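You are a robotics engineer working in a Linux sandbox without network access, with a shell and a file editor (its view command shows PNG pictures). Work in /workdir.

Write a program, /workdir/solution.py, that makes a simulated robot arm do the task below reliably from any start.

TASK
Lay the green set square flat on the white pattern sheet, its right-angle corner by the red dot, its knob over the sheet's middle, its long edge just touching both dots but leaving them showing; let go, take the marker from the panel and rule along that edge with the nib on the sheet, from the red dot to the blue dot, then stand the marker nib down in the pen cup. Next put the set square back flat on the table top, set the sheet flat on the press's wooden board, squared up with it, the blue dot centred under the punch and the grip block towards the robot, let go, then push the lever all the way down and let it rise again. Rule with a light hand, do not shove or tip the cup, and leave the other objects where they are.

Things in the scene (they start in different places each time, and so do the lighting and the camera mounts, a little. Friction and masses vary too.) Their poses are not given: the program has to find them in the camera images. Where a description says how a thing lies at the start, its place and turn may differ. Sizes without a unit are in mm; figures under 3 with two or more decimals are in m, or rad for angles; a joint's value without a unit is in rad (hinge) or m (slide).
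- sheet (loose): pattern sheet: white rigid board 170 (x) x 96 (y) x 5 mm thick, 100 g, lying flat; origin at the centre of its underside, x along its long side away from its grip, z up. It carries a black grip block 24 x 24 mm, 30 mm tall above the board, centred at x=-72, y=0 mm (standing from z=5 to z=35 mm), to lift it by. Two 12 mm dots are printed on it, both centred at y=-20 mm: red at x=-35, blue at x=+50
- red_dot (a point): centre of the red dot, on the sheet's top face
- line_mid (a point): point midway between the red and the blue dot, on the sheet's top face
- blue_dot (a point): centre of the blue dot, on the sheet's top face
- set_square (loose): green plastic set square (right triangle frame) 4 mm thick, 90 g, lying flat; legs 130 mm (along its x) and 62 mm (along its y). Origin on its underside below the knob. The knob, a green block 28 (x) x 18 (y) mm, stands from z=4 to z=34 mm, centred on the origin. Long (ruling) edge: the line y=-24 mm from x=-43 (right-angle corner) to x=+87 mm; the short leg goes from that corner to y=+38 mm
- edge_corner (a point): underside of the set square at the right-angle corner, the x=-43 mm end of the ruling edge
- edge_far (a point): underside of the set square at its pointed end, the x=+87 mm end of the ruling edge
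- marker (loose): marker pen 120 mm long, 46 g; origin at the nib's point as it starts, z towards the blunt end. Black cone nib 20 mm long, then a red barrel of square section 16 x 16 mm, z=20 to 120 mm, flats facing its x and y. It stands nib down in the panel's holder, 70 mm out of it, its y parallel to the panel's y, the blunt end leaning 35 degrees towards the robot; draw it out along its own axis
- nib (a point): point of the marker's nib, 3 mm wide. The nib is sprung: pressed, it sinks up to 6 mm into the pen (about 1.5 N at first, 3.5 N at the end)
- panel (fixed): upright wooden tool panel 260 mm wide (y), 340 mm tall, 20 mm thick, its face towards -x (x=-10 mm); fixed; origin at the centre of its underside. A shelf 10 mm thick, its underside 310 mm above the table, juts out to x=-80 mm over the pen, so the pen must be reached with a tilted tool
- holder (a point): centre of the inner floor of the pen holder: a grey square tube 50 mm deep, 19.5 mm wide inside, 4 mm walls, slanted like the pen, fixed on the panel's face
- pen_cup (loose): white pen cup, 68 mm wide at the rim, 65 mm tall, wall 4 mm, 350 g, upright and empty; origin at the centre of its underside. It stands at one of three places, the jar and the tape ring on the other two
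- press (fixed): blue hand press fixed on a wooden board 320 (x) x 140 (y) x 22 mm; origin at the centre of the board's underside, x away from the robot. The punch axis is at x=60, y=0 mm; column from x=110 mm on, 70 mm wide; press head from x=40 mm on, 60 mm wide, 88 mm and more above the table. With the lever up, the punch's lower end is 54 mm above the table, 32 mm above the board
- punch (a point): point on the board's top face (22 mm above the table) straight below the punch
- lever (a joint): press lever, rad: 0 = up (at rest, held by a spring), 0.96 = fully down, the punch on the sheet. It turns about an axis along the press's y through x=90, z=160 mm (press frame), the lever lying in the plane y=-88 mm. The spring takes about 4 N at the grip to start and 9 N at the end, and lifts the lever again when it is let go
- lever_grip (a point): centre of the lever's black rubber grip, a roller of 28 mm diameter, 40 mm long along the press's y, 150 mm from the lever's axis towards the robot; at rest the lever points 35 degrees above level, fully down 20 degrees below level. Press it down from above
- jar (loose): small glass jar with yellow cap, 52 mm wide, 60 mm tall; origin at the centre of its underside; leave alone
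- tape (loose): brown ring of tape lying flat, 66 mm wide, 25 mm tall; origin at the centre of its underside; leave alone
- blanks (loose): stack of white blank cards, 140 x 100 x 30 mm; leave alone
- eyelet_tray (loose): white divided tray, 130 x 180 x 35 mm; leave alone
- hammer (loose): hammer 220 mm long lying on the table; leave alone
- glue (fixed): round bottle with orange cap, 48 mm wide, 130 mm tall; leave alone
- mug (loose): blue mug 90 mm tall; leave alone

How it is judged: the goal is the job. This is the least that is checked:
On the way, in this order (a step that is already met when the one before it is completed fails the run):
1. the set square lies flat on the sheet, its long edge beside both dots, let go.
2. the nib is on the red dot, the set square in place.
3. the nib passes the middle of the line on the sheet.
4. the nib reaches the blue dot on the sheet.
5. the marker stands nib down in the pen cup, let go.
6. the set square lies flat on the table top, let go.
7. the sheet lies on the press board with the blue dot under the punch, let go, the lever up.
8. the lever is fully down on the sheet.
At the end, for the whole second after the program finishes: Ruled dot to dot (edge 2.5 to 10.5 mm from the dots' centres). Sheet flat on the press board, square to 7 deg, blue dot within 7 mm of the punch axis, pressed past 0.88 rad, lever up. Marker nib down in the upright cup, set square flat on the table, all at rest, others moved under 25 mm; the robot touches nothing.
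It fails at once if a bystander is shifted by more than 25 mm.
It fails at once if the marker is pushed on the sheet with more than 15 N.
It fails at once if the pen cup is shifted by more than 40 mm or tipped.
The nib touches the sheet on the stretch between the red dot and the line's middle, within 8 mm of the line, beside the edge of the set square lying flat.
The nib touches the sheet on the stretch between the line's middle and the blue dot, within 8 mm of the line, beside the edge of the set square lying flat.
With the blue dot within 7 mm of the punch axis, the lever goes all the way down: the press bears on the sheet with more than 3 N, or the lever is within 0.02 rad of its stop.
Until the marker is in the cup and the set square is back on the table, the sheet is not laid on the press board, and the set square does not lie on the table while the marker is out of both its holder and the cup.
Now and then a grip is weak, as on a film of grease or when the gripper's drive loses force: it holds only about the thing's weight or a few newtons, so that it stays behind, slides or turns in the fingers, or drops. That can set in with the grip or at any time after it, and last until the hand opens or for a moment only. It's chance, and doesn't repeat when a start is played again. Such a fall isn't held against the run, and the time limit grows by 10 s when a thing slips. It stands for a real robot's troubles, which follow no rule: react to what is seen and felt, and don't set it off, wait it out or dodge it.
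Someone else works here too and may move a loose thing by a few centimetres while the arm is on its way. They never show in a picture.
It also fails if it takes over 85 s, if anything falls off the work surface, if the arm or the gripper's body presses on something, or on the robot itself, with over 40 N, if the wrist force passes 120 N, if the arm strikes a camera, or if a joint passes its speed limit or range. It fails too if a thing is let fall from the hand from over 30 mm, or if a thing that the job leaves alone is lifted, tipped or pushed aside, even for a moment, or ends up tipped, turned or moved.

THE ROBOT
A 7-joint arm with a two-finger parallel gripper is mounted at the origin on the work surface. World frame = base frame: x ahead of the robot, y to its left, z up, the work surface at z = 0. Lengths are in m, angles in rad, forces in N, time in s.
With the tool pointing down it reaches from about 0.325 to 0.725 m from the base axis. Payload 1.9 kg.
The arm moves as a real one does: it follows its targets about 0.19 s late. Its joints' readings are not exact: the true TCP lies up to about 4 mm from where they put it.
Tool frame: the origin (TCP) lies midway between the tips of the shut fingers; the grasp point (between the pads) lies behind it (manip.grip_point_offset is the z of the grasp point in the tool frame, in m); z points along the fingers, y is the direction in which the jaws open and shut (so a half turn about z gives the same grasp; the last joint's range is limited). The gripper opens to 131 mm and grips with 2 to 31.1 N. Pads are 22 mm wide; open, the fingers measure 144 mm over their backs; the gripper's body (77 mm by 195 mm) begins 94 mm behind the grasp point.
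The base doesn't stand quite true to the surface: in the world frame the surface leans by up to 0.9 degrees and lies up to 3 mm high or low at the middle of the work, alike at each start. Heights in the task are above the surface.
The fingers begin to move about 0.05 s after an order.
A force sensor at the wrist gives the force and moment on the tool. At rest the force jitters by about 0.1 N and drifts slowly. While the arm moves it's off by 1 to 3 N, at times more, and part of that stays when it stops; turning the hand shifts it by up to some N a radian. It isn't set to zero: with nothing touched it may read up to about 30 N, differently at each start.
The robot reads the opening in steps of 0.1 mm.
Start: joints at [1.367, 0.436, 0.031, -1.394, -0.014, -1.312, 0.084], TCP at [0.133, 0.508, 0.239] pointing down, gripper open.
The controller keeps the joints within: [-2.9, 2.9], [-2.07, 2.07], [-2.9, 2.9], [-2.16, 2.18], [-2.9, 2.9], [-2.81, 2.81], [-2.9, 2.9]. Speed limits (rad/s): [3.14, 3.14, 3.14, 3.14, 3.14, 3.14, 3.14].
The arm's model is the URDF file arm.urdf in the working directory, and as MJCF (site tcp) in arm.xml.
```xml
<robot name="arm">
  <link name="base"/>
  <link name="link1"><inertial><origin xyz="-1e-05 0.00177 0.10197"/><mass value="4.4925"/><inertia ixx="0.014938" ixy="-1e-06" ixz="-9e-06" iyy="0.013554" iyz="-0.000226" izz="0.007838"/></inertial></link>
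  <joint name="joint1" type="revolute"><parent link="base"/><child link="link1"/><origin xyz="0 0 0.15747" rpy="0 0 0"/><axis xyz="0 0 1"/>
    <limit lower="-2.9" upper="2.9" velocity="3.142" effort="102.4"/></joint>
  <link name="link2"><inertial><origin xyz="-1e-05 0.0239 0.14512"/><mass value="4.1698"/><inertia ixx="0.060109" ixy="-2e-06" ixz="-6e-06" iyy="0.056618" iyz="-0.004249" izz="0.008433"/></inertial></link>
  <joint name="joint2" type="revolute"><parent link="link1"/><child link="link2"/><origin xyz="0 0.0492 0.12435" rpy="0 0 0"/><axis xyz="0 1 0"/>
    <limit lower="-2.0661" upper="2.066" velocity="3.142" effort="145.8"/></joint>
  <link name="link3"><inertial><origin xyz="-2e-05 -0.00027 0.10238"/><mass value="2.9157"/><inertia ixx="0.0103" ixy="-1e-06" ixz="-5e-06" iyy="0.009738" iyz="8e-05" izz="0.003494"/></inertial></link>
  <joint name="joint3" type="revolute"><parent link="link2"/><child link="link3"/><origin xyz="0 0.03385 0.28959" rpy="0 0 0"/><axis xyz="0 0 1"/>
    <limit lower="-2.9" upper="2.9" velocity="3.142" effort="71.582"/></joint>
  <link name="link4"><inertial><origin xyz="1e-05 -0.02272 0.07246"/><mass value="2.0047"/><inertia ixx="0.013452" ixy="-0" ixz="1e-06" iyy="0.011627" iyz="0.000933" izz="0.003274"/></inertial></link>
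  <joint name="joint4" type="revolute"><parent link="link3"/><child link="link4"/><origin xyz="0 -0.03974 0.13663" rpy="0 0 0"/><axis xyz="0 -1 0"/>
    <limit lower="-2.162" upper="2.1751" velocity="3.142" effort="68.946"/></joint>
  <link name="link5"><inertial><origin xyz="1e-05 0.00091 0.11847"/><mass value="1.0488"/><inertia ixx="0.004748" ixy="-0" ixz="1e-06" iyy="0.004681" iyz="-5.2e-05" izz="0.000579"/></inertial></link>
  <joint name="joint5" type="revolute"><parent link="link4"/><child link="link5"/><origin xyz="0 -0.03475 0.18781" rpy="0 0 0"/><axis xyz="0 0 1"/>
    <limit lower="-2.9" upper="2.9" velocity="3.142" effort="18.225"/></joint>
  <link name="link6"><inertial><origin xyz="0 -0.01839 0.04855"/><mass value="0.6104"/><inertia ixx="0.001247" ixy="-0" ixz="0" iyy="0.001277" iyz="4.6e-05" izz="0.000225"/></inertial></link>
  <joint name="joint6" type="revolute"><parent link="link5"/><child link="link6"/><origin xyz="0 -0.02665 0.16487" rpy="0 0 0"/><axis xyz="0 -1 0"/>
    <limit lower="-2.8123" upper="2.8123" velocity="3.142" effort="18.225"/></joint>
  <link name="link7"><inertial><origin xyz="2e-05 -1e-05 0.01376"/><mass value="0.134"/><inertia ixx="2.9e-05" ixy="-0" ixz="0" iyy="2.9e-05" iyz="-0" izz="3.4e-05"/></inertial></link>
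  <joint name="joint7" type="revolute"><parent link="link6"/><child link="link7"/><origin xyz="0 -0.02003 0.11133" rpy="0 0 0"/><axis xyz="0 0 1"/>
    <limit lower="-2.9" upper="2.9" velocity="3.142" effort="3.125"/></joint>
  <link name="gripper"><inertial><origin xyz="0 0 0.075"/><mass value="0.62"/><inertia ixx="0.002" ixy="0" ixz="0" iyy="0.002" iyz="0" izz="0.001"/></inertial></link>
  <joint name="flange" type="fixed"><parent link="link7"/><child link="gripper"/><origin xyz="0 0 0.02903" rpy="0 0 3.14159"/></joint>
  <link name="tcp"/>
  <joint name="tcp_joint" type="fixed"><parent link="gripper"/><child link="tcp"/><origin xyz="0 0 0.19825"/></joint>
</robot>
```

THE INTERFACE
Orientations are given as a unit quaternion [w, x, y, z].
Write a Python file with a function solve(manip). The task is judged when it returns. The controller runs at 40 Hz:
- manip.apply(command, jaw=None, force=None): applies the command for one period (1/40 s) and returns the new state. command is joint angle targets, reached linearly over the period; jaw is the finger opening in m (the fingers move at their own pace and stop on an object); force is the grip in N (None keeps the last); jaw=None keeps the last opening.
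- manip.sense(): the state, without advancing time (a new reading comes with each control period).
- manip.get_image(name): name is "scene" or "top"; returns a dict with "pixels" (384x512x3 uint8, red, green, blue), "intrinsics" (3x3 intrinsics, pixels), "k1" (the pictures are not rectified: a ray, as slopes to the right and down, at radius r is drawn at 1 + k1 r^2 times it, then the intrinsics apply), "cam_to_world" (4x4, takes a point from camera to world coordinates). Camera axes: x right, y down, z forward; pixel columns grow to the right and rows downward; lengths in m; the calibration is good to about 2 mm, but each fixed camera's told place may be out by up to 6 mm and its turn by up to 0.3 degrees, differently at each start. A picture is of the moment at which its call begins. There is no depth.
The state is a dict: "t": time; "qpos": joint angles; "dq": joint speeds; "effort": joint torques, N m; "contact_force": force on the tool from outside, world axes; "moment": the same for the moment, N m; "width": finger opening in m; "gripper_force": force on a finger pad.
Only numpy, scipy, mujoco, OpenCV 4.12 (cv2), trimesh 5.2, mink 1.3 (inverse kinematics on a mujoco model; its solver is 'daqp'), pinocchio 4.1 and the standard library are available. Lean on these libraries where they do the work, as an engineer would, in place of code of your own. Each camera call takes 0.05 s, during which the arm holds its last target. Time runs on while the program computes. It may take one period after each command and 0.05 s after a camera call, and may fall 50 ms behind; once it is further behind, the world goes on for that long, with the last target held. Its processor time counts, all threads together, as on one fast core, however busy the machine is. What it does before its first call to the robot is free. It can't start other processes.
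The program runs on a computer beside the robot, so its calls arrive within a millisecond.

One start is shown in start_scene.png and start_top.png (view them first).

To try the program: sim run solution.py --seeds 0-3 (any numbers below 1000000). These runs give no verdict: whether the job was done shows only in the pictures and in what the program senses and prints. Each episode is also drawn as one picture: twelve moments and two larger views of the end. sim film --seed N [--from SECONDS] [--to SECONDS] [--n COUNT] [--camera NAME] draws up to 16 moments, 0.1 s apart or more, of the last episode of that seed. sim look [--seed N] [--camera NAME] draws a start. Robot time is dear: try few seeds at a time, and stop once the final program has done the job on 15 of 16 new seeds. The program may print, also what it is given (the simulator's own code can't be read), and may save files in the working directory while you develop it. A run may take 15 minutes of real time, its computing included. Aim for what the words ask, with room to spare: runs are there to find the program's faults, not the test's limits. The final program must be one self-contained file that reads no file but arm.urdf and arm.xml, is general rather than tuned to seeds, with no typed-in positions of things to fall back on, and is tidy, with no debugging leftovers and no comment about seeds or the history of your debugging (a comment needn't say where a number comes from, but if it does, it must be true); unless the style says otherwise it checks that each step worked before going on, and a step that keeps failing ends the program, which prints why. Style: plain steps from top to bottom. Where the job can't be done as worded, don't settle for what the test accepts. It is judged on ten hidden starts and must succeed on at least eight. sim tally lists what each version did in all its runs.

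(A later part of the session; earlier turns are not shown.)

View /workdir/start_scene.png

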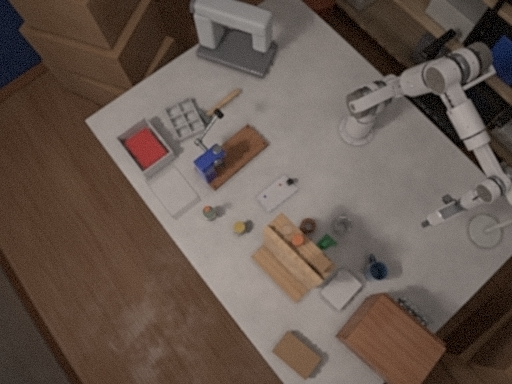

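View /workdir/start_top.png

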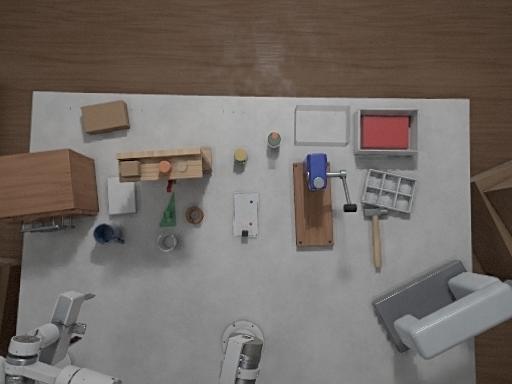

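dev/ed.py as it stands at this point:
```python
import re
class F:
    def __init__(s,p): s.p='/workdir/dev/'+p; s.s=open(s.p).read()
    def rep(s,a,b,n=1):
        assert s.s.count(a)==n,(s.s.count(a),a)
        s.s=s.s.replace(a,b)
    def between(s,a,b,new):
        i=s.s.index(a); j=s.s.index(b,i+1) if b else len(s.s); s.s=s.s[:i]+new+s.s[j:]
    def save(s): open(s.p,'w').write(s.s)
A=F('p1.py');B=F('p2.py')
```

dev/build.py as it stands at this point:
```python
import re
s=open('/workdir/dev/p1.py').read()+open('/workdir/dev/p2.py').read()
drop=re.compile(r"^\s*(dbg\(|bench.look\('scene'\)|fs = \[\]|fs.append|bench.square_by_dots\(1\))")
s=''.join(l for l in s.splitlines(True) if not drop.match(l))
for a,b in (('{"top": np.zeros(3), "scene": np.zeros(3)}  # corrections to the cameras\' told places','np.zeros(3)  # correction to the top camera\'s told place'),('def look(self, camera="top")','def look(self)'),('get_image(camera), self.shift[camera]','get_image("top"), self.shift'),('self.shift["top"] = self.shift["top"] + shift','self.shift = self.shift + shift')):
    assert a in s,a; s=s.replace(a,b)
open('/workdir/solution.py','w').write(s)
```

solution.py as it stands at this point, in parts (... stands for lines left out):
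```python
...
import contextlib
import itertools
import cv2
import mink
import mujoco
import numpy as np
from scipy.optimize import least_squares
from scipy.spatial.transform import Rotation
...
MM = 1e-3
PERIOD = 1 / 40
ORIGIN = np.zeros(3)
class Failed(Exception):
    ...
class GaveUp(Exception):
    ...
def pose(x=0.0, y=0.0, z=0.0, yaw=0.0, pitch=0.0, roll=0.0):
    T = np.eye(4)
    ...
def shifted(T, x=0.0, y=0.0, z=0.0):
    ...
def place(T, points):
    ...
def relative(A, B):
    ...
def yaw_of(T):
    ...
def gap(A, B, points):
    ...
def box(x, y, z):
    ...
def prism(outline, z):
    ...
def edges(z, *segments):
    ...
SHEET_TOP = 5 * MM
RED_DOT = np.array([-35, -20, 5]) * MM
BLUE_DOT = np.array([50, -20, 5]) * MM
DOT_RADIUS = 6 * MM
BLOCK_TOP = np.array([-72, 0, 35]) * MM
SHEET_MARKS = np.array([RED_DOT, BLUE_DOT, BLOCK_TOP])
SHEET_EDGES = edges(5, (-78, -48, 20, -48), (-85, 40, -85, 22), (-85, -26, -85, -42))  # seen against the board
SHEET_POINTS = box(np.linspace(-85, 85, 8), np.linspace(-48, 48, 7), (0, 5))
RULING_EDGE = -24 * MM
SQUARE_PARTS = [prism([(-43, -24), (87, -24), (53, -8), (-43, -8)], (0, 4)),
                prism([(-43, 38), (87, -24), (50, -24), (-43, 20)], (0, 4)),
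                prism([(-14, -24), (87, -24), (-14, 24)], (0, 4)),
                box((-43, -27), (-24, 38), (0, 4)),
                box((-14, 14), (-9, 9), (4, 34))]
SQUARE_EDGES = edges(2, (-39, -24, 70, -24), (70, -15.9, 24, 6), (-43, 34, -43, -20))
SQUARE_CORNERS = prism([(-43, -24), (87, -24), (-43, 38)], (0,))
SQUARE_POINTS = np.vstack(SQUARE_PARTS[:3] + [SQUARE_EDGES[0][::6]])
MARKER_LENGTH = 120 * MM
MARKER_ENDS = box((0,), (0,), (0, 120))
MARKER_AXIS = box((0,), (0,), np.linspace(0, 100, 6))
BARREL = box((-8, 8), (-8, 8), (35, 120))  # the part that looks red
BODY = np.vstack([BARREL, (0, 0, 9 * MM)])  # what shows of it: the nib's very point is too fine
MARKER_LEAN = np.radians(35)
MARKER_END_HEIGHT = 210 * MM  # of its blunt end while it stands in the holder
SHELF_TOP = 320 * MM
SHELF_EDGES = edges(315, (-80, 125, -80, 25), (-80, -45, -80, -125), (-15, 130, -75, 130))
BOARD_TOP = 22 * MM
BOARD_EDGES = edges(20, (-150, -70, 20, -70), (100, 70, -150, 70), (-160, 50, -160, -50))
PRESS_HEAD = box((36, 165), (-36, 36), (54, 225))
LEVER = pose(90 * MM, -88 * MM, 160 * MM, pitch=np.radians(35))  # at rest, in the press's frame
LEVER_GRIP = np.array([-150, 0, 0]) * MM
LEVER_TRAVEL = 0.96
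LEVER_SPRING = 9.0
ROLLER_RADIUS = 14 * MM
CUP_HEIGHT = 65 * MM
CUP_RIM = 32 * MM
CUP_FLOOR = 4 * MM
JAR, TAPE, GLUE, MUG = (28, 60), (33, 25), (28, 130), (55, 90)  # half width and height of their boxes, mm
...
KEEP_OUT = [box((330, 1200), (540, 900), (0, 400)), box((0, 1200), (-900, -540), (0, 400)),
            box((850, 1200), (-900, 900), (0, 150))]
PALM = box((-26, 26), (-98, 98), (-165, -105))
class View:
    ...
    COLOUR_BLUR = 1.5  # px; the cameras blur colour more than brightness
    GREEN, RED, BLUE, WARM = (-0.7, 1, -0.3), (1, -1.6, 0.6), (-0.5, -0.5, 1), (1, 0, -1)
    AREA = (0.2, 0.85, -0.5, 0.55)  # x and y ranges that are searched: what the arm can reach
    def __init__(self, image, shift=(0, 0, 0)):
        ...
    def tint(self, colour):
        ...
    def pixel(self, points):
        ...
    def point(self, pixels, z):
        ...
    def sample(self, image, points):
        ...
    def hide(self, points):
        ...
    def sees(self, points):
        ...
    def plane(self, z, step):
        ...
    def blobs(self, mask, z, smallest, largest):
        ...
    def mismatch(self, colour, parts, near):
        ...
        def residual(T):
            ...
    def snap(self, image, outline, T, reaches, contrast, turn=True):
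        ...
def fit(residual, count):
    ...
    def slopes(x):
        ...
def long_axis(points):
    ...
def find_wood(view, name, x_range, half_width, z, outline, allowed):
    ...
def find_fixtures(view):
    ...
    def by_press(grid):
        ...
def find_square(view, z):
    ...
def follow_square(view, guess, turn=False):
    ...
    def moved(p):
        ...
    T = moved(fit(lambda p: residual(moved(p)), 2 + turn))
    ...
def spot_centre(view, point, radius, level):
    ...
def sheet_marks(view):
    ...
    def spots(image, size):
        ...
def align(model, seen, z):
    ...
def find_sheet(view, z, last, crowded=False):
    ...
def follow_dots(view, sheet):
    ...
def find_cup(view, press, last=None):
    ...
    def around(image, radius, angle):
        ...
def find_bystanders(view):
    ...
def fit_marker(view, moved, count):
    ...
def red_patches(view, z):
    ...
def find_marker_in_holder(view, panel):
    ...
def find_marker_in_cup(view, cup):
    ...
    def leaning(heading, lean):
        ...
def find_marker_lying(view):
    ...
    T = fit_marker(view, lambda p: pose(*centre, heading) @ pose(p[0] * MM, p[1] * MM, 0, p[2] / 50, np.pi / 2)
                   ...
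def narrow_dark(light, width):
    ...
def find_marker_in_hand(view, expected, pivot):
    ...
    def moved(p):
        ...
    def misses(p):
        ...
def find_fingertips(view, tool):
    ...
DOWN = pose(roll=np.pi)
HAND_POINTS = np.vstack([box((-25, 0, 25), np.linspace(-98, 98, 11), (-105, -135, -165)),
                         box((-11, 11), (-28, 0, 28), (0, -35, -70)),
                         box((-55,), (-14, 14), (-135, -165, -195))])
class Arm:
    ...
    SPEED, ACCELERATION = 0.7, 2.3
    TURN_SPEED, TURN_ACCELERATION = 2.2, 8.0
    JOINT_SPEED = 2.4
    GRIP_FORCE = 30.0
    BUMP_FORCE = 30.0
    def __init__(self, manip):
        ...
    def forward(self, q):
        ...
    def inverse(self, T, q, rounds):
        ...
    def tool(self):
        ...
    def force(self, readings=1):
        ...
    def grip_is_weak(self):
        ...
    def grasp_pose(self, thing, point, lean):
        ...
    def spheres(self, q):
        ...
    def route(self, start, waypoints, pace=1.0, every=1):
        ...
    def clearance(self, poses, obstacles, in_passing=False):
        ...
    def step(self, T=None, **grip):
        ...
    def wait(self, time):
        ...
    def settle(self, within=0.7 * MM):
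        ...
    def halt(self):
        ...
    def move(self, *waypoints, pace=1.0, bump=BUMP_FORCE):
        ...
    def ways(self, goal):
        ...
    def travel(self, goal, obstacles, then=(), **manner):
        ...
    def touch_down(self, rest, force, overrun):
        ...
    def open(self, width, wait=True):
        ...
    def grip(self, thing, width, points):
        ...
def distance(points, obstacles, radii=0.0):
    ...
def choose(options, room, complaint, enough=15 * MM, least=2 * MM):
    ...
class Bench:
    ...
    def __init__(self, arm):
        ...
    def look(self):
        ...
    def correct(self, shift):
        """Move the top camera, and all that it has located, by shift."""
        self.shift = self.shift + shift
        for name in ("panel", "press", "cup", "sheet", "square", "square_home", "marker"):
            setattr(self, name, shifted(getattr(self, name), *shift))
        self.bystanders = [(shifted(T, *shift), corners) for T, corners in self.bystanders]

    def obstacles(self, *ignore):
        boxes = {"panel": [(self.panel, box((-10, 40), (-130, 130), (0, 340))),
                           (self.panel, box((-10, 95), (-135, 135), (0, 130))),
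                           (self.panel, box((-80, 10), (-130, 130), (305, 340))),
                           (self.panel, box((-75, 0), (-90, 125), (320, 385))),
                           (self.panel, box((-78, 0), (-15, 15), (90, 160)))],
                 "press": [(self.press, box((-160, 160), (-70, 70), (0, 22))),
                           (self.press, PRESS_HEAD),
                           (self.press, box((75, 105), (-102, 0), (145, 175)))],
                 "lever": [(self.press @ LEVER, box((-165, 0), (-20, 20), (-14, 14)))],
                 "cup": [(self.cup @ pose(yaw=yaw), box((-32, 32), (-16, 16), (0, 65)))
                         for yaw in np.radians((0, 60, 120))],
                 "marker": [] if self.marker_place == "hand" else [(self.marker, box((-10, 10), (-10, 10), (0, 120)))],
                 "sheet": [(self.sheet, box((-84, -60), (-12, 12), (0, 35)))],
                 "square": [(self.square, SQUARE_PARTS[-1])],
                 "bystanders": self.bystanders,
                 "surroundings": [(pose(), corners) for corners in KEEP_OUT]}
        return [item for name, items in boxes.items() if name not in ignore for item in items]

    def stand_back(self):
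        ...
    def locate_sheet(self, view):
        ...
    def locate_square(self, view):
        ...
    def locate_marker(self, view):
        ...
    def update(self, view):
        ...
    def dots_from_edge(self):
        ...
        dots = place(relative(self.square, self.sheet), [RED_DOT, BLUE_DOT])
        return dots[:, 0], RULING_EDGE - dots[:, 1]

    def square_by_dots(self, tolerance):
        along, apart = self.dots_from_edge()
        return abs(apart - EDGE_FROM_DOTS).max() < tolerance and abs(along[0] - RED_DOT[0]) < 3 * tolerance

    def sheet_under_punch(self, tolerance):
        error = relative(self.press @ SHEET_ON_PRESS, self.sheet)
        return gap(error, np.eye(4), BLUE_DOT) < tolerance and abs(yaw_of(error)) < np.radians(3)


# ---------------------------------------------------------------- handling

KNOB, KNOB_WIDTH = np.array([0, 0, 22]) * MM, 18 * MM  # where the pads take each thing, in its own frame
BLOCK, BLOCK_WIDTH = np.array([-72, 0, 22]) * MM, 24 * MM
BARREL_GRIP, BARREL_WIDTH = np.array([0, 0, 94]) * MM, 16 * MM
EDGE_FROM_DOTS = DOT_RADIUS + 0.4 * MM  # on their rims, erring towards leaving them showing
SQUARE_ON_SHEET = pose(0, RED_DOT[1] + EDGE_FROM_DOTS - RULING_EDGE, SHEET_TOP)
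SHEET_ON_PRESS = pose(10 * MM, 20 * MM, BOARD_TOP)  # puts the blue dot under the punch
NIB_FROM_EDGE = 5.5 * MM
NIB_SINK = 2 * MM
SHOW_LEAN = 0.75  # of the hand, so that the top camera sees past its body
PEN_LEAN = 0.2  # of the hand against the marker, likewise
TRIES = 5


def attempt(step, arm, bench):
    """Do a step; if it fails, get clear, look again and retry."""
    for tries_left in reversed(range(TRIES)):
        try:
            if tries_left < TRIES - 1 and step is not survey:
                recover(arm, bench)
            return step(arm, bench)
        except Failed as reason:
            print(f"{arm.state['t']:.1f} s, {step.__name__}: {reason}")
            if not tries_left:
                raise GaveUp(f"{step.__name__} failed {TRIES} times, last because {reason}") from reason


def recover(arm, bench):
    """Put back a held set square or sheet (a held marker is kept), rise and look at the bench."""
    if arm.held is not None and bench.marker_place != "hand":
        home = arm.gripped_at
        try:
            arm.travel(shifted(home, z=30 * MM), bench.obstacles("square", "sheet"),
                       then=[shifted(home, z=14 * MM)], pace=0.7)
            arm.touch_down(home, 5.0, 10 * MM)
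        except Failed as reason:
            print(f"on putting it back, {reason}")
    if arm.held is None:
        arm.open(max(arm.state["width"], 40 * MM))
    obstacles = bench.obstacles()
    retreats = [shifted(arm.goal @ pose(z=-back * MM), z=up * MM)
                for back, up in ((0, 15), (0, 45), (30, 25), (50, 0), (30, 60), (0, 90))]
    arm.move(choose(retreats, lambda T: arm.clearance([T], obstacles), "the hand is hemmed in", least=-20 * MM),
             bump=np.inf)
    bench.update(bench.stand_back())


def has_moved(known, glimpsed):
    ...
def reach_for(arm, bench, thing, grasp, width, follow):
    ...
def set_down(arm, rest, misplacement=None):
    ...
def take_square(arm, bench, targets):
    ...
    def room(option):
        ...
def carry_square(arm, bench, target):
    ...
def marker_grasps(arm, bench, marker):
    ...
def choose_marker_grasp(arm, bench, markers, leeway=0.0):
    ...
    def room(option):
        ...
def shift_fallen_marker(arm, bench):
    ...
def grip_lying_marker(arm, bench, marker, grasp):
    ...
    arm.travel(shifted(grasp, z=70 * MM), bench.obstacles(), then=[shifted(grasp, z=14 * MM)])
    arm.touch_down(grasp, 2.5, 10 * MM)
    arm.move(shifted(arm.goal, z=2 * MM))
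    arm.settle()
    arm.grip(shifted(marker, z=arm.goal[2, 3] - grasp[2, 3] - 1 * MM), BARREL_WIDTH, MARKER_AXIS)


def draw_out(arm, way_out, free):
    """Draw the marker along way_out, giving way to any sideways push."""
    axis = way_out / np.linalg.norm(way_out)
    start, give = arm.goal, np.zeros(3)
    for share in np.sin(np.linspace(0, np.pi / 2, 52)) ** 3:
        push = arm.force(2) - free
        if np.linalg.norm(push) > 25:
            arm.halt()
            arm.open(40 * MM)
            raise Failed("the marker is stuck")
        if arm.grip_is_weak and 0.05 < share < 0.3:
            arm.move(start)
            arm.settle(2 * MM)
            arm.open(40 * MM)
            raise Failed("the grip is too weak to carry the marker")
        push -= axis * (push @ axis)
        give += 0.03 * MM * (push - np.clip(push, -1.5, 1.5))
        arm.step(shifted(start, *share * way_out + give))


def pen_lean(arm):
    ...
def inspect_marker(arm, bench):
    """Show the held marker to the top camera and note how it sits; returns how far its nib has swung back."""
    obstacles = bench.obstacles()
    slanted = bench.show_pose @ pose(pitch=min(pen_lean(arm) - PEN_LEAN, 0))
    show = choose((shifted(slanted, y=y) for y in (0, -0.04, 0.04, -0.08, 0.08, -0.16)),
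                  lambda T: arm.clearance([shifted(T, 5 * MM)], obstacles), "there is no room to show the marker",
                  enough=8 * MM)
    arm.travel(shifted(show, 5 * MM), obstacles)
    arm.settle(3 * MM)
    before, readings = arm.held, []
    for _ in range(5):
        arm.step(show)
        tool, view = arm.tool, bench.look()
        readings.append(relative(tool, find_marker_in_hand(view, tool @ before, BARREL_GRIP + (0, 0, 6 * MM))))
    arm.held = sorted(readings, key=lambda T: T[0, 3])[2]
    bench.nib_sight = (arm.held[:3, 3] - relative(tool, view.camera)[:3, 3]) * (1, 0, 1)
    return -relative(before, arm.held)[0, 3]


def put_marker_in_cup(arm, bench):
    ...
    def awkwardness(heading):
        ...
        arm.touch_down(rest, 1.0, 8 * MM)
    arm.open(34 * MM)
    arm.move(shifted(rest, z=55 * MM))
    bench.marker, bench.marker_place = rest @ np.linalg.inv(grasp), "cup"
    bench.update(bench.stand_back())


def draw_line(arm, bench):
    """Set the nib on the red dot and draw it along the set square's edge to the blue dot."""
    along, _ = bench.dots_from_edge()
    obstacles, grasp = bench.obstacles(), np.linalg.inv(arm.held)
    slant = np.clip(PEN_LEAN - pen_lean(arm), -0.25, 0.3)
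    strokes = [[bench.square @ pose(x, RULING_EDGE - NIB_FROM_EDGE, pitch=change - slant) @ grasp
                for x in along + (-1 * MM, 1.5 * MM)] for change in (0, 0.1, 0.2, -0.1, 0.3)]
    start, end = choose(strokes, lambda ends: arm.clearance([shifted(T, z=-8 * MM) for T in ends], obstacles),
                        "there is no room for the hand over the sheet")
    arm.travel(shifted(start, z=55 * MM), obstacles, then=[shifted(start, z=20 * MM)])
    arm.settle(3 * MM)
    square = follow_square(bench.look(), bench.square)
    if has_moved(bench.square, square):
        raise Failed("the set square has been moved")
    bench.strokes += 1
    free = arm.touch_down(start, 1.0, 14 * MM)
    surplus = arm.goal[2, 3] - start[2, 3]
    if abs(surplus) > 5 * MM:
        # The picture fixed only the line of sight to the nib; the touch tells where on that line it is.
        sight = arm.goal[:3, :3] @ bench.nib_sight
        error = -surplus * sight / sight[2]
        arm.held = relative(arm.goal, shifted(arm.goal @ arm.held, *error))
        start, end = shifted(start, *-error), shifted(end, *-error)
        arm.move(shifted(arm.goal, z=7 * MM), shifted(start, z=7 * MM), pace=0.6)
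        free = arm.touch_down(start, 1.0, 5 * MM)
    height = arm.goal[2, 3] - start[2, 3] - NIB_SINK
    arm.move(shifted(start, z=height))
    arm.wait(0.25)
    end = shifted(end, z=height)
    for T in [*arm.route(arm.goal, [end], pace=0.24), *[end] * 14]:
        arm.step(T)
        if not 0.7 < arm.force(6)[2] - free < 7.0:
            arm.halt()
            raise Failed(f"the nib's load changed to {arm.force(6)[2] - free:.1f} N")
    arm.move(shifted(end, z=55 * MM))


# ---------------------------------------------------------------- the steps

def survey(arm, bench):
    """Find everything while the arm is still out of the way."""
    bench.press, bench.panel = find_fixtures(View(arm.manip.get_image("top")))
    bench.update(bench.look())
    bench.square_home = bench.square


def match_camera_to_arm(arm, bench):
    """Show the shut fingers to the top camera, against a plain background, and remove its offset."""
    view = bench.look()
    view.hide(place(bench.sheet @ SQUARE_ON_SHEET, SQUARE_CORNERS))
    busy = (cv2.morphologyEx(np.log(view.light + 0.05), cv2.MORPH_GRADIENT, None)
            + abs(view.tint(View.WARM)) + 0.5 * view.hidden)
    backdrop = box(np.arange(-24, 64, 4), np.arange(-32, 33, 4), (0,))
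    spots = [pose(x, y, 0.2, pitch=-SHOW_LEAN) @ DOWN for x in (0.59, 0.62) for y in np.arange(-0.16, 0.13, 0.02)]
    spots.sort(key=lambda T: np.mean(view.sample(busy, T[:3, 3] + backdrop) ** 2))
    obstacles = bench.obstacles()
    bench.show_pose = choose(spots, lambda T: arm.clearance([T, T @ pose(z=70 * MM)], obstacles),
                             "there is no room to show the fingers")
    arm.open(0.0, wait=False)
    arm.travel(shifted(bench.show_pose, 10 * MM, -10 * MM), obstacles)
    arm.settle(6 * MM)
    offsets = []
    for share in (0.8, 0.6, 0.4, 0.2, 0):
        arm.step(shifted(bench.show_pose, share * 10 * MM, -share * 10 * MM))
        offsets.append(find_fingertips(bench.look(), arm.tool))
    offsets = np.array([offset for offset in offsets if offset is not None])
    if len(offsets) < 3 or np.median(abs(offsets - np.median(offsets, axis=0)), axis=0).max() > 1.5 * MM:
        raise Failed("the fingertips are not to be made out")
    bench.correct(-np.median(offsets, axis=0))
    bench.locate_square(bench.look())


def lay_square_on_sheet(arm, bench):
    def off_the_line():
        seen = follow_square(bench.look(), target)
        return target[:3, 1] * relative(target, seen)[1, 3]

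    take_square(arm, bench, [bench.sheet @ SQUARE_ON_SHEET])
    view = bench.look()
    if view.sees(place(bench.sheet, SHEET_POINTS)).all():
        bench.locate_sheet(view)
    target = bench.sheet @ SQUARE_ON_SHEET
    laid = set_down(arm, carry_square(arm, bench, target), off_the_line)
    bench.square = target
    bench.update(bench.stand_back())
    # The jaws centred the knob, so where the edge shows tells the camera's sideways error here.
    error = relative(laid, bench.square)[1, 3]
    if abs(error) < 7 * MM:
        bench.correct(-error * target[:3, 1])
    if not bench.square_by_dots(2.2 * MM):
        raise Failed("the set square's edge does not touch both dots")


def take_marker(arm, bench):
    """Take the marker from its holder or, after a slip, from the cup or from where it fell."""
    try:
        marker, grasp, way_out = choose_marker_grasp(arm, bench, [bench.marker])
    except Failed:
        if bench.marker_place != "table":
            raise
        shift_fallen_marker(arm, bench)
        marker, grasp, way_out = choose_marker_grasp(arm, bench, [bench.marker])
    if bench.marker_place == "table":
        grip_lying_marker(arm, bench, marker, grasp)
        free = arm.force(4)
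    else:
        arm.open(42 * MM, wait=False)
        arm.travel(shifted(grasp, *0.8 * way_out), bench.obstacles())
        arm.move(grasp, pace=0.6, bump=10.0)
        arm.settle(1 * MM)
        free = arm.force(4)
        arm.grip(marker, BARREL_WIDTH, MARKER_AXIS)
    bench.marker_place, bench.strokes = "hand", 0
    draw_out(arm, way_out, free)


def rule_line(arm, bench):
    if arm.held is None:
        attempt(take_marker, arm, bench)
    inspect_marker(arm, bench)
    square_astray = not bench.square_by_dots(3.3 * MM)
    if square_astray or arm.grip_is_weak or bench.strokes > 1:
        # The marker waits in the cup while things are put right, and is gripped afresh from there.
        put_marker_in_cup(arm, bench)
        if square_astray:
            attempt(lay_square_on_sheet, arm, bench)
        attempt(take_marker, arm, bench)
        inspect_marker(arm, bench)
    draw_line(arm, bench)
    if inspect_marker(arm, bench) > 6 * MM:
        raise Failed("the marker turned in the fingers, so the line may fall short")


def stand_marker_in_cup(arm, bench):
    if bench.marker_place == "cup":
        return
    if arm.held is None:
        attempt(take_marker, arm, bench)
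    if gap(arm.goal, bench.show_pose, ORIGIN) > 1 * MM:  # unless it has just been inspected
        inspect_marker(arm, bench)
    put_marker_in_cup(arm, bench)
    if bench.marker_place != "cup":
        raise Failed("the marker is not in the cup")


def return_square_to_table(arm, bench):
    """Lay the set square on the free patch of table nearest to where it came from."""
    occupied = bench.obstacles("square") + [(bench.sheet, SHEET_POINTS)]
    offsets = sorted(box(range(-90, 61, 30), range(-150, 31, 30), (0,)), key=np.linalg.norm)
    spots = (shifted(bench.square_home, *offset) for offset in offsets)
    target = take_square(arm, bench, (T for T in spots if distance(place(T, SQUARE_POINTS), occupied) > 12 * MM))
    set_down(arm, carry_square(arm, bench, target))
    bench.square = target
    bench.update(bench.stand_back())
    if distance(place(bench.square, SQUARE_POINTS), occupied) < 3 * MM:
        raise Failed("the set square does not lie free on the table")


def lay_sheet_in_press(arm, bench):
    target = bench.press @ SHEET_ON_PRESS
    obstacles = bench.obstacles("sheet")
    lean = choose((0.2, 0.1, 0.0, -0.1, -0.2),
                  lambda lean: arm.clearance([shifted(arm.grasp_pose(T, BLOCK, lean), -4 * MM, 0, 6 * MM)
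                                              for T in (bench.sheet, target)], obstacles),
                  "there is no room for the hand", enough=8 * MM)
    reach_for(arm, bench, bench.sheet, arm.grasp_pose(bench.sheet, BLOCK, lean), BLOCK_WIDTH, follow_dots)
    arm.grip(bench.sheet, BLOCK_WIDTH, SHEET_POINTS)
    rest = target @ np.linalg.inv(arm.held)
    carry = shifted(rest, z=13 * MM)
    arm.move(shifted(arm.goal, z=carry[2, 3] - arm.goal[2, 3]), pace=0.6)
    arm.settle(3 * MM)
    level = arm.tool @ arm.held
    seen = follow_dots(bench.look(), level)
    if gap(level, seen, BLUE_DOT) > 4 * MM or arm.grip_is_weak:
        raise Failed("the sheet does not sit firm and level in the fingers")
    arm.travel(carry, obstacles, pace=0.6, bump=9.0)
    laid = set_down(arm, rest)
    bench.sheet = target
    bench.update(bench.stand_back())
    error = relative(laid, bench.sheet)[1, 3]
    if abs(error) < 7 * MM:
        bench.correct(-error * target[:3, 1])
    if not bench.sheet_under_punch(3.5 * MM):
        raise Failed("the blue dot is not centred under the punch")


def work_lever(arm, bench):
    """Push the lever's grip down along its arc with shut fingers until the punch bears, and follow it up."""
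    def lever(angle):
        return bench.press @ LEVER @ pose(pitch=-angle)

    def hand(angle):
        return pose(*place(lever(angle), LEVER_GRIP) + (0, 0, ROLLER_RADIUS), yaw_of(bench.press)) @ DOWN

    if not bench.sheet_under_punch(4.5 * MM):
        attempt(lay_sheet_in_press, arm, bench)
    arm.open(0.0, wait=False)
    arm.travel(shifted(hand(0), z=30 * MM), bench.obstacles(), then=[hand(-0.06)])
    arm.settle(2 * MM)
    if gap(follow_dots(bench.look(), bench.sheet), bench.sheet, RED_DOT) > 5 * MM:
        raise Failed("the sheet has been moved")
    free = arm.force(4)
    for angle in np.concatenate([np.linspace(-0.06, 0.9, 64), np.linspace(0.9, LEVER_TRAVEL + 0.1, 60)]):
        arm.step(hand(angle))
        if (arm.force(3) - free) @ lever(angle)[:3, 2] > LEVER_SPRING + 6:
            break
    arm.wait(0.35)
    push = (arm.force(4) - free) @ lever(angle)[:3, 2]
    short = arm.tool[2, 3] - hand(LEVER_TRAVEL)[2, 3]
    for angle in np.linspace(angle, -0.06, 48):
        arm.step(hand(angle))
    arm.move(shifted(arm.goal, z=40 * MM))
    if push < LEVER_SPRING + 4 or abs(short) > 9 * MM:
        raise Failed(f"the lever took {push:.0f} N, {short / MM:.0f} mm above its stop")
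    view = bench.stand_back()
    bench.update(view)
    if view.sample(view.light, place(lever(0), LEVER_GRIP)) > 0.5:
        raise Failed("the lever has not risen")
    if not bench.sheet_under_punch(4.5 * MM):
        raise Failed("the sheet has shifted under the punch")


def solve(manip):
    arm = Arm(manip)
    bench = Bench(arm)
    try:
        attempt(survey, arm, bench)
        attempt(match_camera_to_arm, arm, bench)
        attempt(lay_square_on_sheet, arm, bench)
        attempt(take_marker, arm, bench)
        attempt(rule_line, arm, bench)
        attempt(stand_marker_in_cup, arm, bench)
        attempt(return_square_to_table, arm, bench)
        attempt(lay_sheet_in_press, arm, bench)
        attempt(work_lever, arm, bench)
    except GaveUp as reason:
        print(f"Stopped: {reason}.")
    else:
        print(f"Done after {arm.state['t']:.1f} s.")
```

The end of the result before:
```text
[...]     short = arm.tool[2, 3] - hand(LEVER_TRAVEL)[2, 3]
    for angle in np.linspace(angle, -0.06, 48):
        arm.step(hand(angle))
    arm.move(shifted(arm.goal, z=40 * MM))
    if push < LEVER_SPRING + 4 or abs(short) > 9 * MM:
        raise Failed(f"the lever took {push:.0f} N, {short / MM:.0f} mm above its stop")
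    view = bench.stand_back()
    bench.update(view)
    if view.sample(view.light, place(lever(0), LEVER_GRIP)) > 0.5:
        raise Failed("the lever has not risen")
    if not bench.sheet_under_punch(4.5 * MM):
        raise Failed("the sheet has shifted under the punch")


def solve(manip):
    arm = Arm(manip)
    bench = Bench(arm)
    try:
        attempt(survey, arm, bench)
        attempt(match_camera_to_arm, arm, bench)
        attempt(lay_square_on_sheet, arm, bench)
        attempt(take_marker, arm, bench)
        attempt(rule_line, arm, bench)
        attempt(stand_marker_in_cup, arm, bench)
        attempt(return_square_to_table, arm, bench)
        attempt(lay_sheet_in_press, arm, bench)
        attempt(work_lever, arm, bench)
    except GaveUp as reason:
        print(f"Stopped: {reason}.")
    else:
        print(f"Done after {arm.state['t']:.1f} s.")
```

```bash
cd /workdir/dev; python3 - <<'E'
from ed import *
B.rep("min(pen_lean(arm) - PEN_LEAN, 0))","np.clip(pen_lean(arm) - PEN_LEAN, -0.45, 0))")
B.rep("    along, _ = bench.dots_from_edge()\n","    along, apart = bench.dots_from_edge()\n    nibs = list(zip(along + (-1 * MM, 1.5 * MM), RULING_EDGE - (NIB_FROM_EDGE + apart) / 2))\n")
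B.rep("""pose(x, RULING_EDGE - NIB_FROM_EDGE, pitch=change - slant) @ grasp
                for x in along + (-1 * MM, 1.5 * MM)] for change in""","""pose(x, y, pitch=change - slant) @ grasp for x, y in nibs]
               for change in""")
B.rep("NIB_FROM_EDGE = 5.5 * MM","NIB_FROM_EDGE = 4.5 * MM  # at which the cone just clears the loose set square")
B.rep("            return step(arm, bench)\n","""            outcome = step(arm, bench)
            print(f"{arm.state['t']:5.1f} s  {outcome}")
            return
""")
B.rep("""print(f"{arm.state['t']:.1f} s, {step.__name__}: {reason}")""","""print(f"{arm.state['t']:5.1f} s  {step.__name__} failed: {reason}")""")
B.rep("""print(f"on putting it back, {reason}")""","""print(f"{arm.state['t']:5.1f} s  on putting it back, {reason}")""")
B.rep('"""Do a step; if it fails,','"""Do a step and print its outcome; if it fails,')
B.rep("    bench.square_home = bench.square\n","    bench.square_home = bench.square\n    return \"found everything\"\n")
B.rep("    bench.locate_square(bench.look())\n","    bench.locate_square(bench.look())\n    return f\"camera matched to the arm, it was {np.linalg.norm(bench.shift) / MM:.1f} mm out\"\n")
B.rep("does not touch both dots\")\n","does not touch both dots\")\n    return \"set square laid, its edge {:.1f} and {:.1f} mm from the dots\".format(*bench.dots_from_edge()[1] / MM)\n")
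B.rep("    draw_out(arm, way_out, free)\n","    draw_out(arm, way_out, free)\n    return \"marker in hand\"\n")
B.between("    fs = []","# ---------------------------------------------------------------- the steps",'''    loads = []
    for T in [*arm.route(arm.goal, [end], pace=0.24), *[end] * 14]:
        arm.step(T)
        loads.append(arm.force(6)[2] - free)
        if not 0.7 < loads[-1] < 7.0:
            arm.halt()
            raise Failed(f"the nib's load changed to {loads[-1]:.1f} N")
    bench.look('scene')
    arm.move(shifted(end, z=55 * MM))
    return loads


''')
B.rep("edge to the blue dot.\"\"\"","edge to the blue dot; returns its loads.\"\"\"")
B.rep("    draw_line(arm, bench)\n    if","    loads = draw_line(arm, bench)\n    if")
B.rep("may fall short\")\n","may fall short\")\n    return f\"line ruled with {min(loads):.1f} to {max(loads):.1f} N on the nib\"\n")
B.between("def stand_marker_in_cup","def return_square",'''def stand_marker_in_cup(arm, bench):
    if bench.marker_place == "table":
        attempt(take_marker, arm, bench)
    if arm.held is not None:
        if gap(arm.goal, bench.show_pose, ORIGIN) > 1 * MM:  # unless it has just been inspected
            inspect_marker(arm, bench)
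        put_marker_in_cup(arm, bench)
    if bench.marker_place != "cup":
        raise Failed("the marker is not in the cup")
    return "marker in the cup, the edge now {:.1f} and {:.1f} mm from the dots".format(*bench.dots_from_edge()[1] / MM)


''')
B.rep("free on the table\")\n","free on the table\")\n    return \"set square back on the table\"\n")
B.between("    def sheet_under_punch","# ---------------------------------------------------------------- handling",'''    def sheet_error(self):
        """The blue dot's distance from the punch's axis, and the sheet's angle to the board in degrees."""
        error = relative(self.press @ SHEET_ON_PRESS, self.sheet)
        return gap(error, np.eye(4), BLUE_DOT), abs(np.degrees(yaw_of(error)))

    def sheet_under_punch(self, tolerance):
        off, angle = self.sheet_error()
        return off < tolerance and angle < 3


''')
B.rep("centred under the punch\")\n","centred under the punch\")\n    off, angle = bench.sheet_error()\n    return f\"sheet in the press, the blue dot {off / MM:.1f} mm from the punch, {angle:.1f} degrees off square\"\n")
B.rep("shifted under the punch\")\n","shifted under the punch\")\n    return f\"lever pushed to its stop with {push:.0f} N and up again\"\n")
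B.rep("""print(f"Done after {arm.state['t']:.1f} s.")""","""print("Done.")""")
# one helper for the sideways re-calibration
B.rep("    def obstacles(",'''    def correct_sideways(self, laid, seen):
        """The jaws centre what they hold, so where it shows once laid tells the camera's error in that place."""
        error = relative(laid, seen)[1, 3]
        if abs(error) < 7 * MM:
            self.correct(-error * laid[:3, 1])

    def obstacles(''')
B.between("    # The jaws centred the knob","    if not bench.square_by_dots(2.2","    bench.correct_sideways(laid, bench.square)\n")
B.between("    error = relative(laid, bench.sheet)","    if not bench.sheet_under_punch(3.5","    bench.correct_sideways(laid, bench.sheet)\n")
B.rep("    def obstacles(self, *ignore):\n","    def obstacles(self, *ignore):\n        \"\"\"Boxes, as (pose, corners), around everything but the named things.\"\"\"\n")
B.rep("def lay_square_on_sheet(arm, bench):\n","def lay_square_on_sheet(arm, bench):\n    \"\"\"Lay the set square by the dots, checking its edge in the picture before and after letting go.\"\"\"\n")
B.rep("def rule_line(arm, bench):\n","def rule_line(arm, bench):\n    \"\"\"Rule from dot to dot, with a look at how the marker sits in the hand before and after.\"\"\"\n")
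B.rep("def lay_sheet_in_press(arm, bench):\n","def lay_sheet_in_press(arm, bench):\n    \"\"\"Carry the sheet by its block, level and midway between board and punch, and lay it down.\"\"\"\n")
B.save()
E
python3 build.py; cd ..; grep -n "dbg\|scene\|seed" solution.py; awk 'length>120' solution.py; wc -l solution.py; sim run solution.py --seeds 100-105
```

```text
1428 solution.py
seed 100: ran (55.88 s)
  peaks (forces smoothed over 0.04 s; joint_speed as a share of its limit): {'wrist_N': 22.33, 'joint_speed': 0.58}
  printed:
      0.0 s  found everything
      2.4 s  camera matched to the arm, it was 11.7 mm out
      9.8 s  set square laid, its edge 4.3 and 6.4 mm from the dots
     13.8 s  marker in hand
     22.9 s  line ruled with 1.5 to 3.1 N on the nib
     28.6 s  marker in the cup, the edge now 4.8 and 6.8 mm from the dots
     31.3 s  return_square_to_table failed: the grip is too weak to carry the set square
     31.4 s  on putting it back, it slipped out of the fingers
     40.1 s  set square back on the table
     47.3 s  sheet in the press, the blue dot 2.5 mm from the punch, 0.7 degrees off square
     54.5 s  lever pushed to its stop with 22 N and up again
    Done.
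seed 101: ran (61.13 s, 0.12 s of it while the program computed)
  peaks (forces smoothed over 0.04 s; joint_speed as a share of its limit): {'wrist_N': 23.79, 'joint_speed': 0.7}
  printed:
      0.0 s  found everything
      2.8 s  camera matched to the arm, it was 2.5 mm out
      6.0 s  lay_square_on_sheet failed: the grip is too weak to carry the set square
      6.1 s  on putting it back, it slipped out of the fingers
     14.9 s  set square laid, its edge 4.8 and 5.7 mm from the dots
     18.6 s  take_marker failed: the grip is too weak to carry the marker
     23.9 s  marker in hand
     32.6 s  line ruled with 1.9 to 2.8 N on the nib
     38.7 s  marker in the cup, the edge now 4.6 and 5.7 mm from the dots
     46.2 s  set square back on the table
     53.3 s  sheet in the press, the blue dot 2.7 mm from the punch, 0.6 degrees off square
     59.8 s  lever pushed to its stop with 23 N and up again
    Done.
seed 102: ran (57.08 s, 0.06 s of it while the program computed)
  peaks (forces smoothed over 0.04 s; joint_speed as a share of its limit): {'wrist_N': 23.43, 'joint_speed': 0.66}; upsets: ['set_square was moved 26 mm at 3.6 s']
  printed:
      0.0 s  found everything
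      2.7 s  camera matched to the arm, it was 5.8 mm out
      4.2 s  lay_square_on_sheet failed: it has been moved
     12.5 s  set square laid, its edge 6.3 and 6.8 mm from the dots
     16.4 s  marker in hand
     25.3 s  line ruled with 1.7 to 2.4 N on the nib
     31.5 s  marker in the cup, the edge now 5.9 and 6.7 mm from the dots
     38.4 s  set square back on the table
     41.1 s  lay_sheet_in_press failed: it slipped out of the fingers
     49.2 s  sheet in the press, the blue dot 1.9 mm from the punch, 0.7 degrees off square
     55.7 s  lever pushed to its stop with 23 N and up again
    Done.
seed 103: ran (58.75 s, 0.1 s of it while the program computed)
  peaks (forces smoothed over 0.04 s; joint_speed as a share of its limit): {'wrist_N': 19.71, 'joint_speed': 0.71}; upsets: ['set_square was moved 18 mm at 1.3 s']
  printed:
      0.0 s  found everything
      2.9 s  camera matched to the arm, it was 12.3 mm out
     10.5 s  set square laid, its edge 6.4 and 6.0 mm from the dots
     14.5 s  marker in hand
     23.5 s  line ruled with 1.5 to 2.5 N on the nib
     29.9 s  marker in the cup, the edge now 6.2 and 6.0 mm from the dots
     37.5 s  set square back on the table
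     44.5 s  sheet in the press, the blue dot 2.4 mm from the punch, 0.3 degrees off square
     45.8 s  work_lever failed: the sheet is not where it should be
     48.7 s  work_lever failed: the sheet is not where it should be
     51.6 s  work_lever failed: the sheet is not where it should be
     54.5 s  work_lever failed: the sheet is not where it should be
     57.4 s  work_lever failed: the sheet is not where it should be
    Stopped: work_lever failed 5 times, last because the sheet is not where it should be.
seed 104: ran (54.89 s, 0.07 s of it while the program computed)
  peaks (forces smoothed over 0.04 s; joint_speed as a share of its limit): {'wrist_N': 22.1, 'joint_speed': 0.59}
  printed:
      0.0 s  found everything
      2.9 s  camera matched to the arm, it was 11.0 mm out
     12.2 s  set square laid, its edge 5.4 and 6.7 mm from the dots
     16.2 s  marker in hand
     25.6 s  line ruled with 1.7 to 2.9 N on the nib
     31.6 s  marker in the cup, the edge now 5.4 and 6.7 mm from the dots
     39.1 s  set square back on the table
     46.3 s  sheet in the press, the blue dot 2.8 mm from the punch, 0.2 degrees off square
     53.5 s  lever pushed to its stop with 22 N and up again
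    Done.
seed 105: ran (54.66 s, 0.06 s of it while the program computed)
  peaks (forces smoothed over 0.04 s; joint_speed as a share of its limit): {'wrist_N': 23.41, 'joint_speed': 0.62}; upsets: ['set_square was moved 29 mm at 3.2 s']
  printed:
      0.0 s  found everything
      2.5 s  camera matched to the arm, it was 9.3 mm out
      3.7 s  lay_square_on_sheet failed: it has been moved
     13.1 s  set square laid, its edge 8.2 and 5.9 mm from the dots
     17.3 s  marker in hand
     26.0 s  line ruled with 1.7 to 2.7 N on the nib
     31.8 s  marker in the cup, the edge now 8.1 and 5.9 mm from the dots
     39.1 s  set square back on the table
     46.2 s  sheet in the press, the blue dot 0.5 mm from the punch, 0.8 degrees off square
     53.3 s  lever pushed to its stop with 22 N and up again
    Done.
seed 100 drawn, picture: /workdir/pics/film_47_100.png
seed 101 drawn, picture: /workdir/pics/film_47_101.png
seed 102 drawn, picture: /workdir/pics/film_47_102.png
seed 103 drawn, picture: /workdir/pics/film_47_103.png
seed 104 drawn, picture: /workdir/pics/film_47_104.png
seed 105 drawn, picture: /workdir/pics/film_47_105.png
6 run
```

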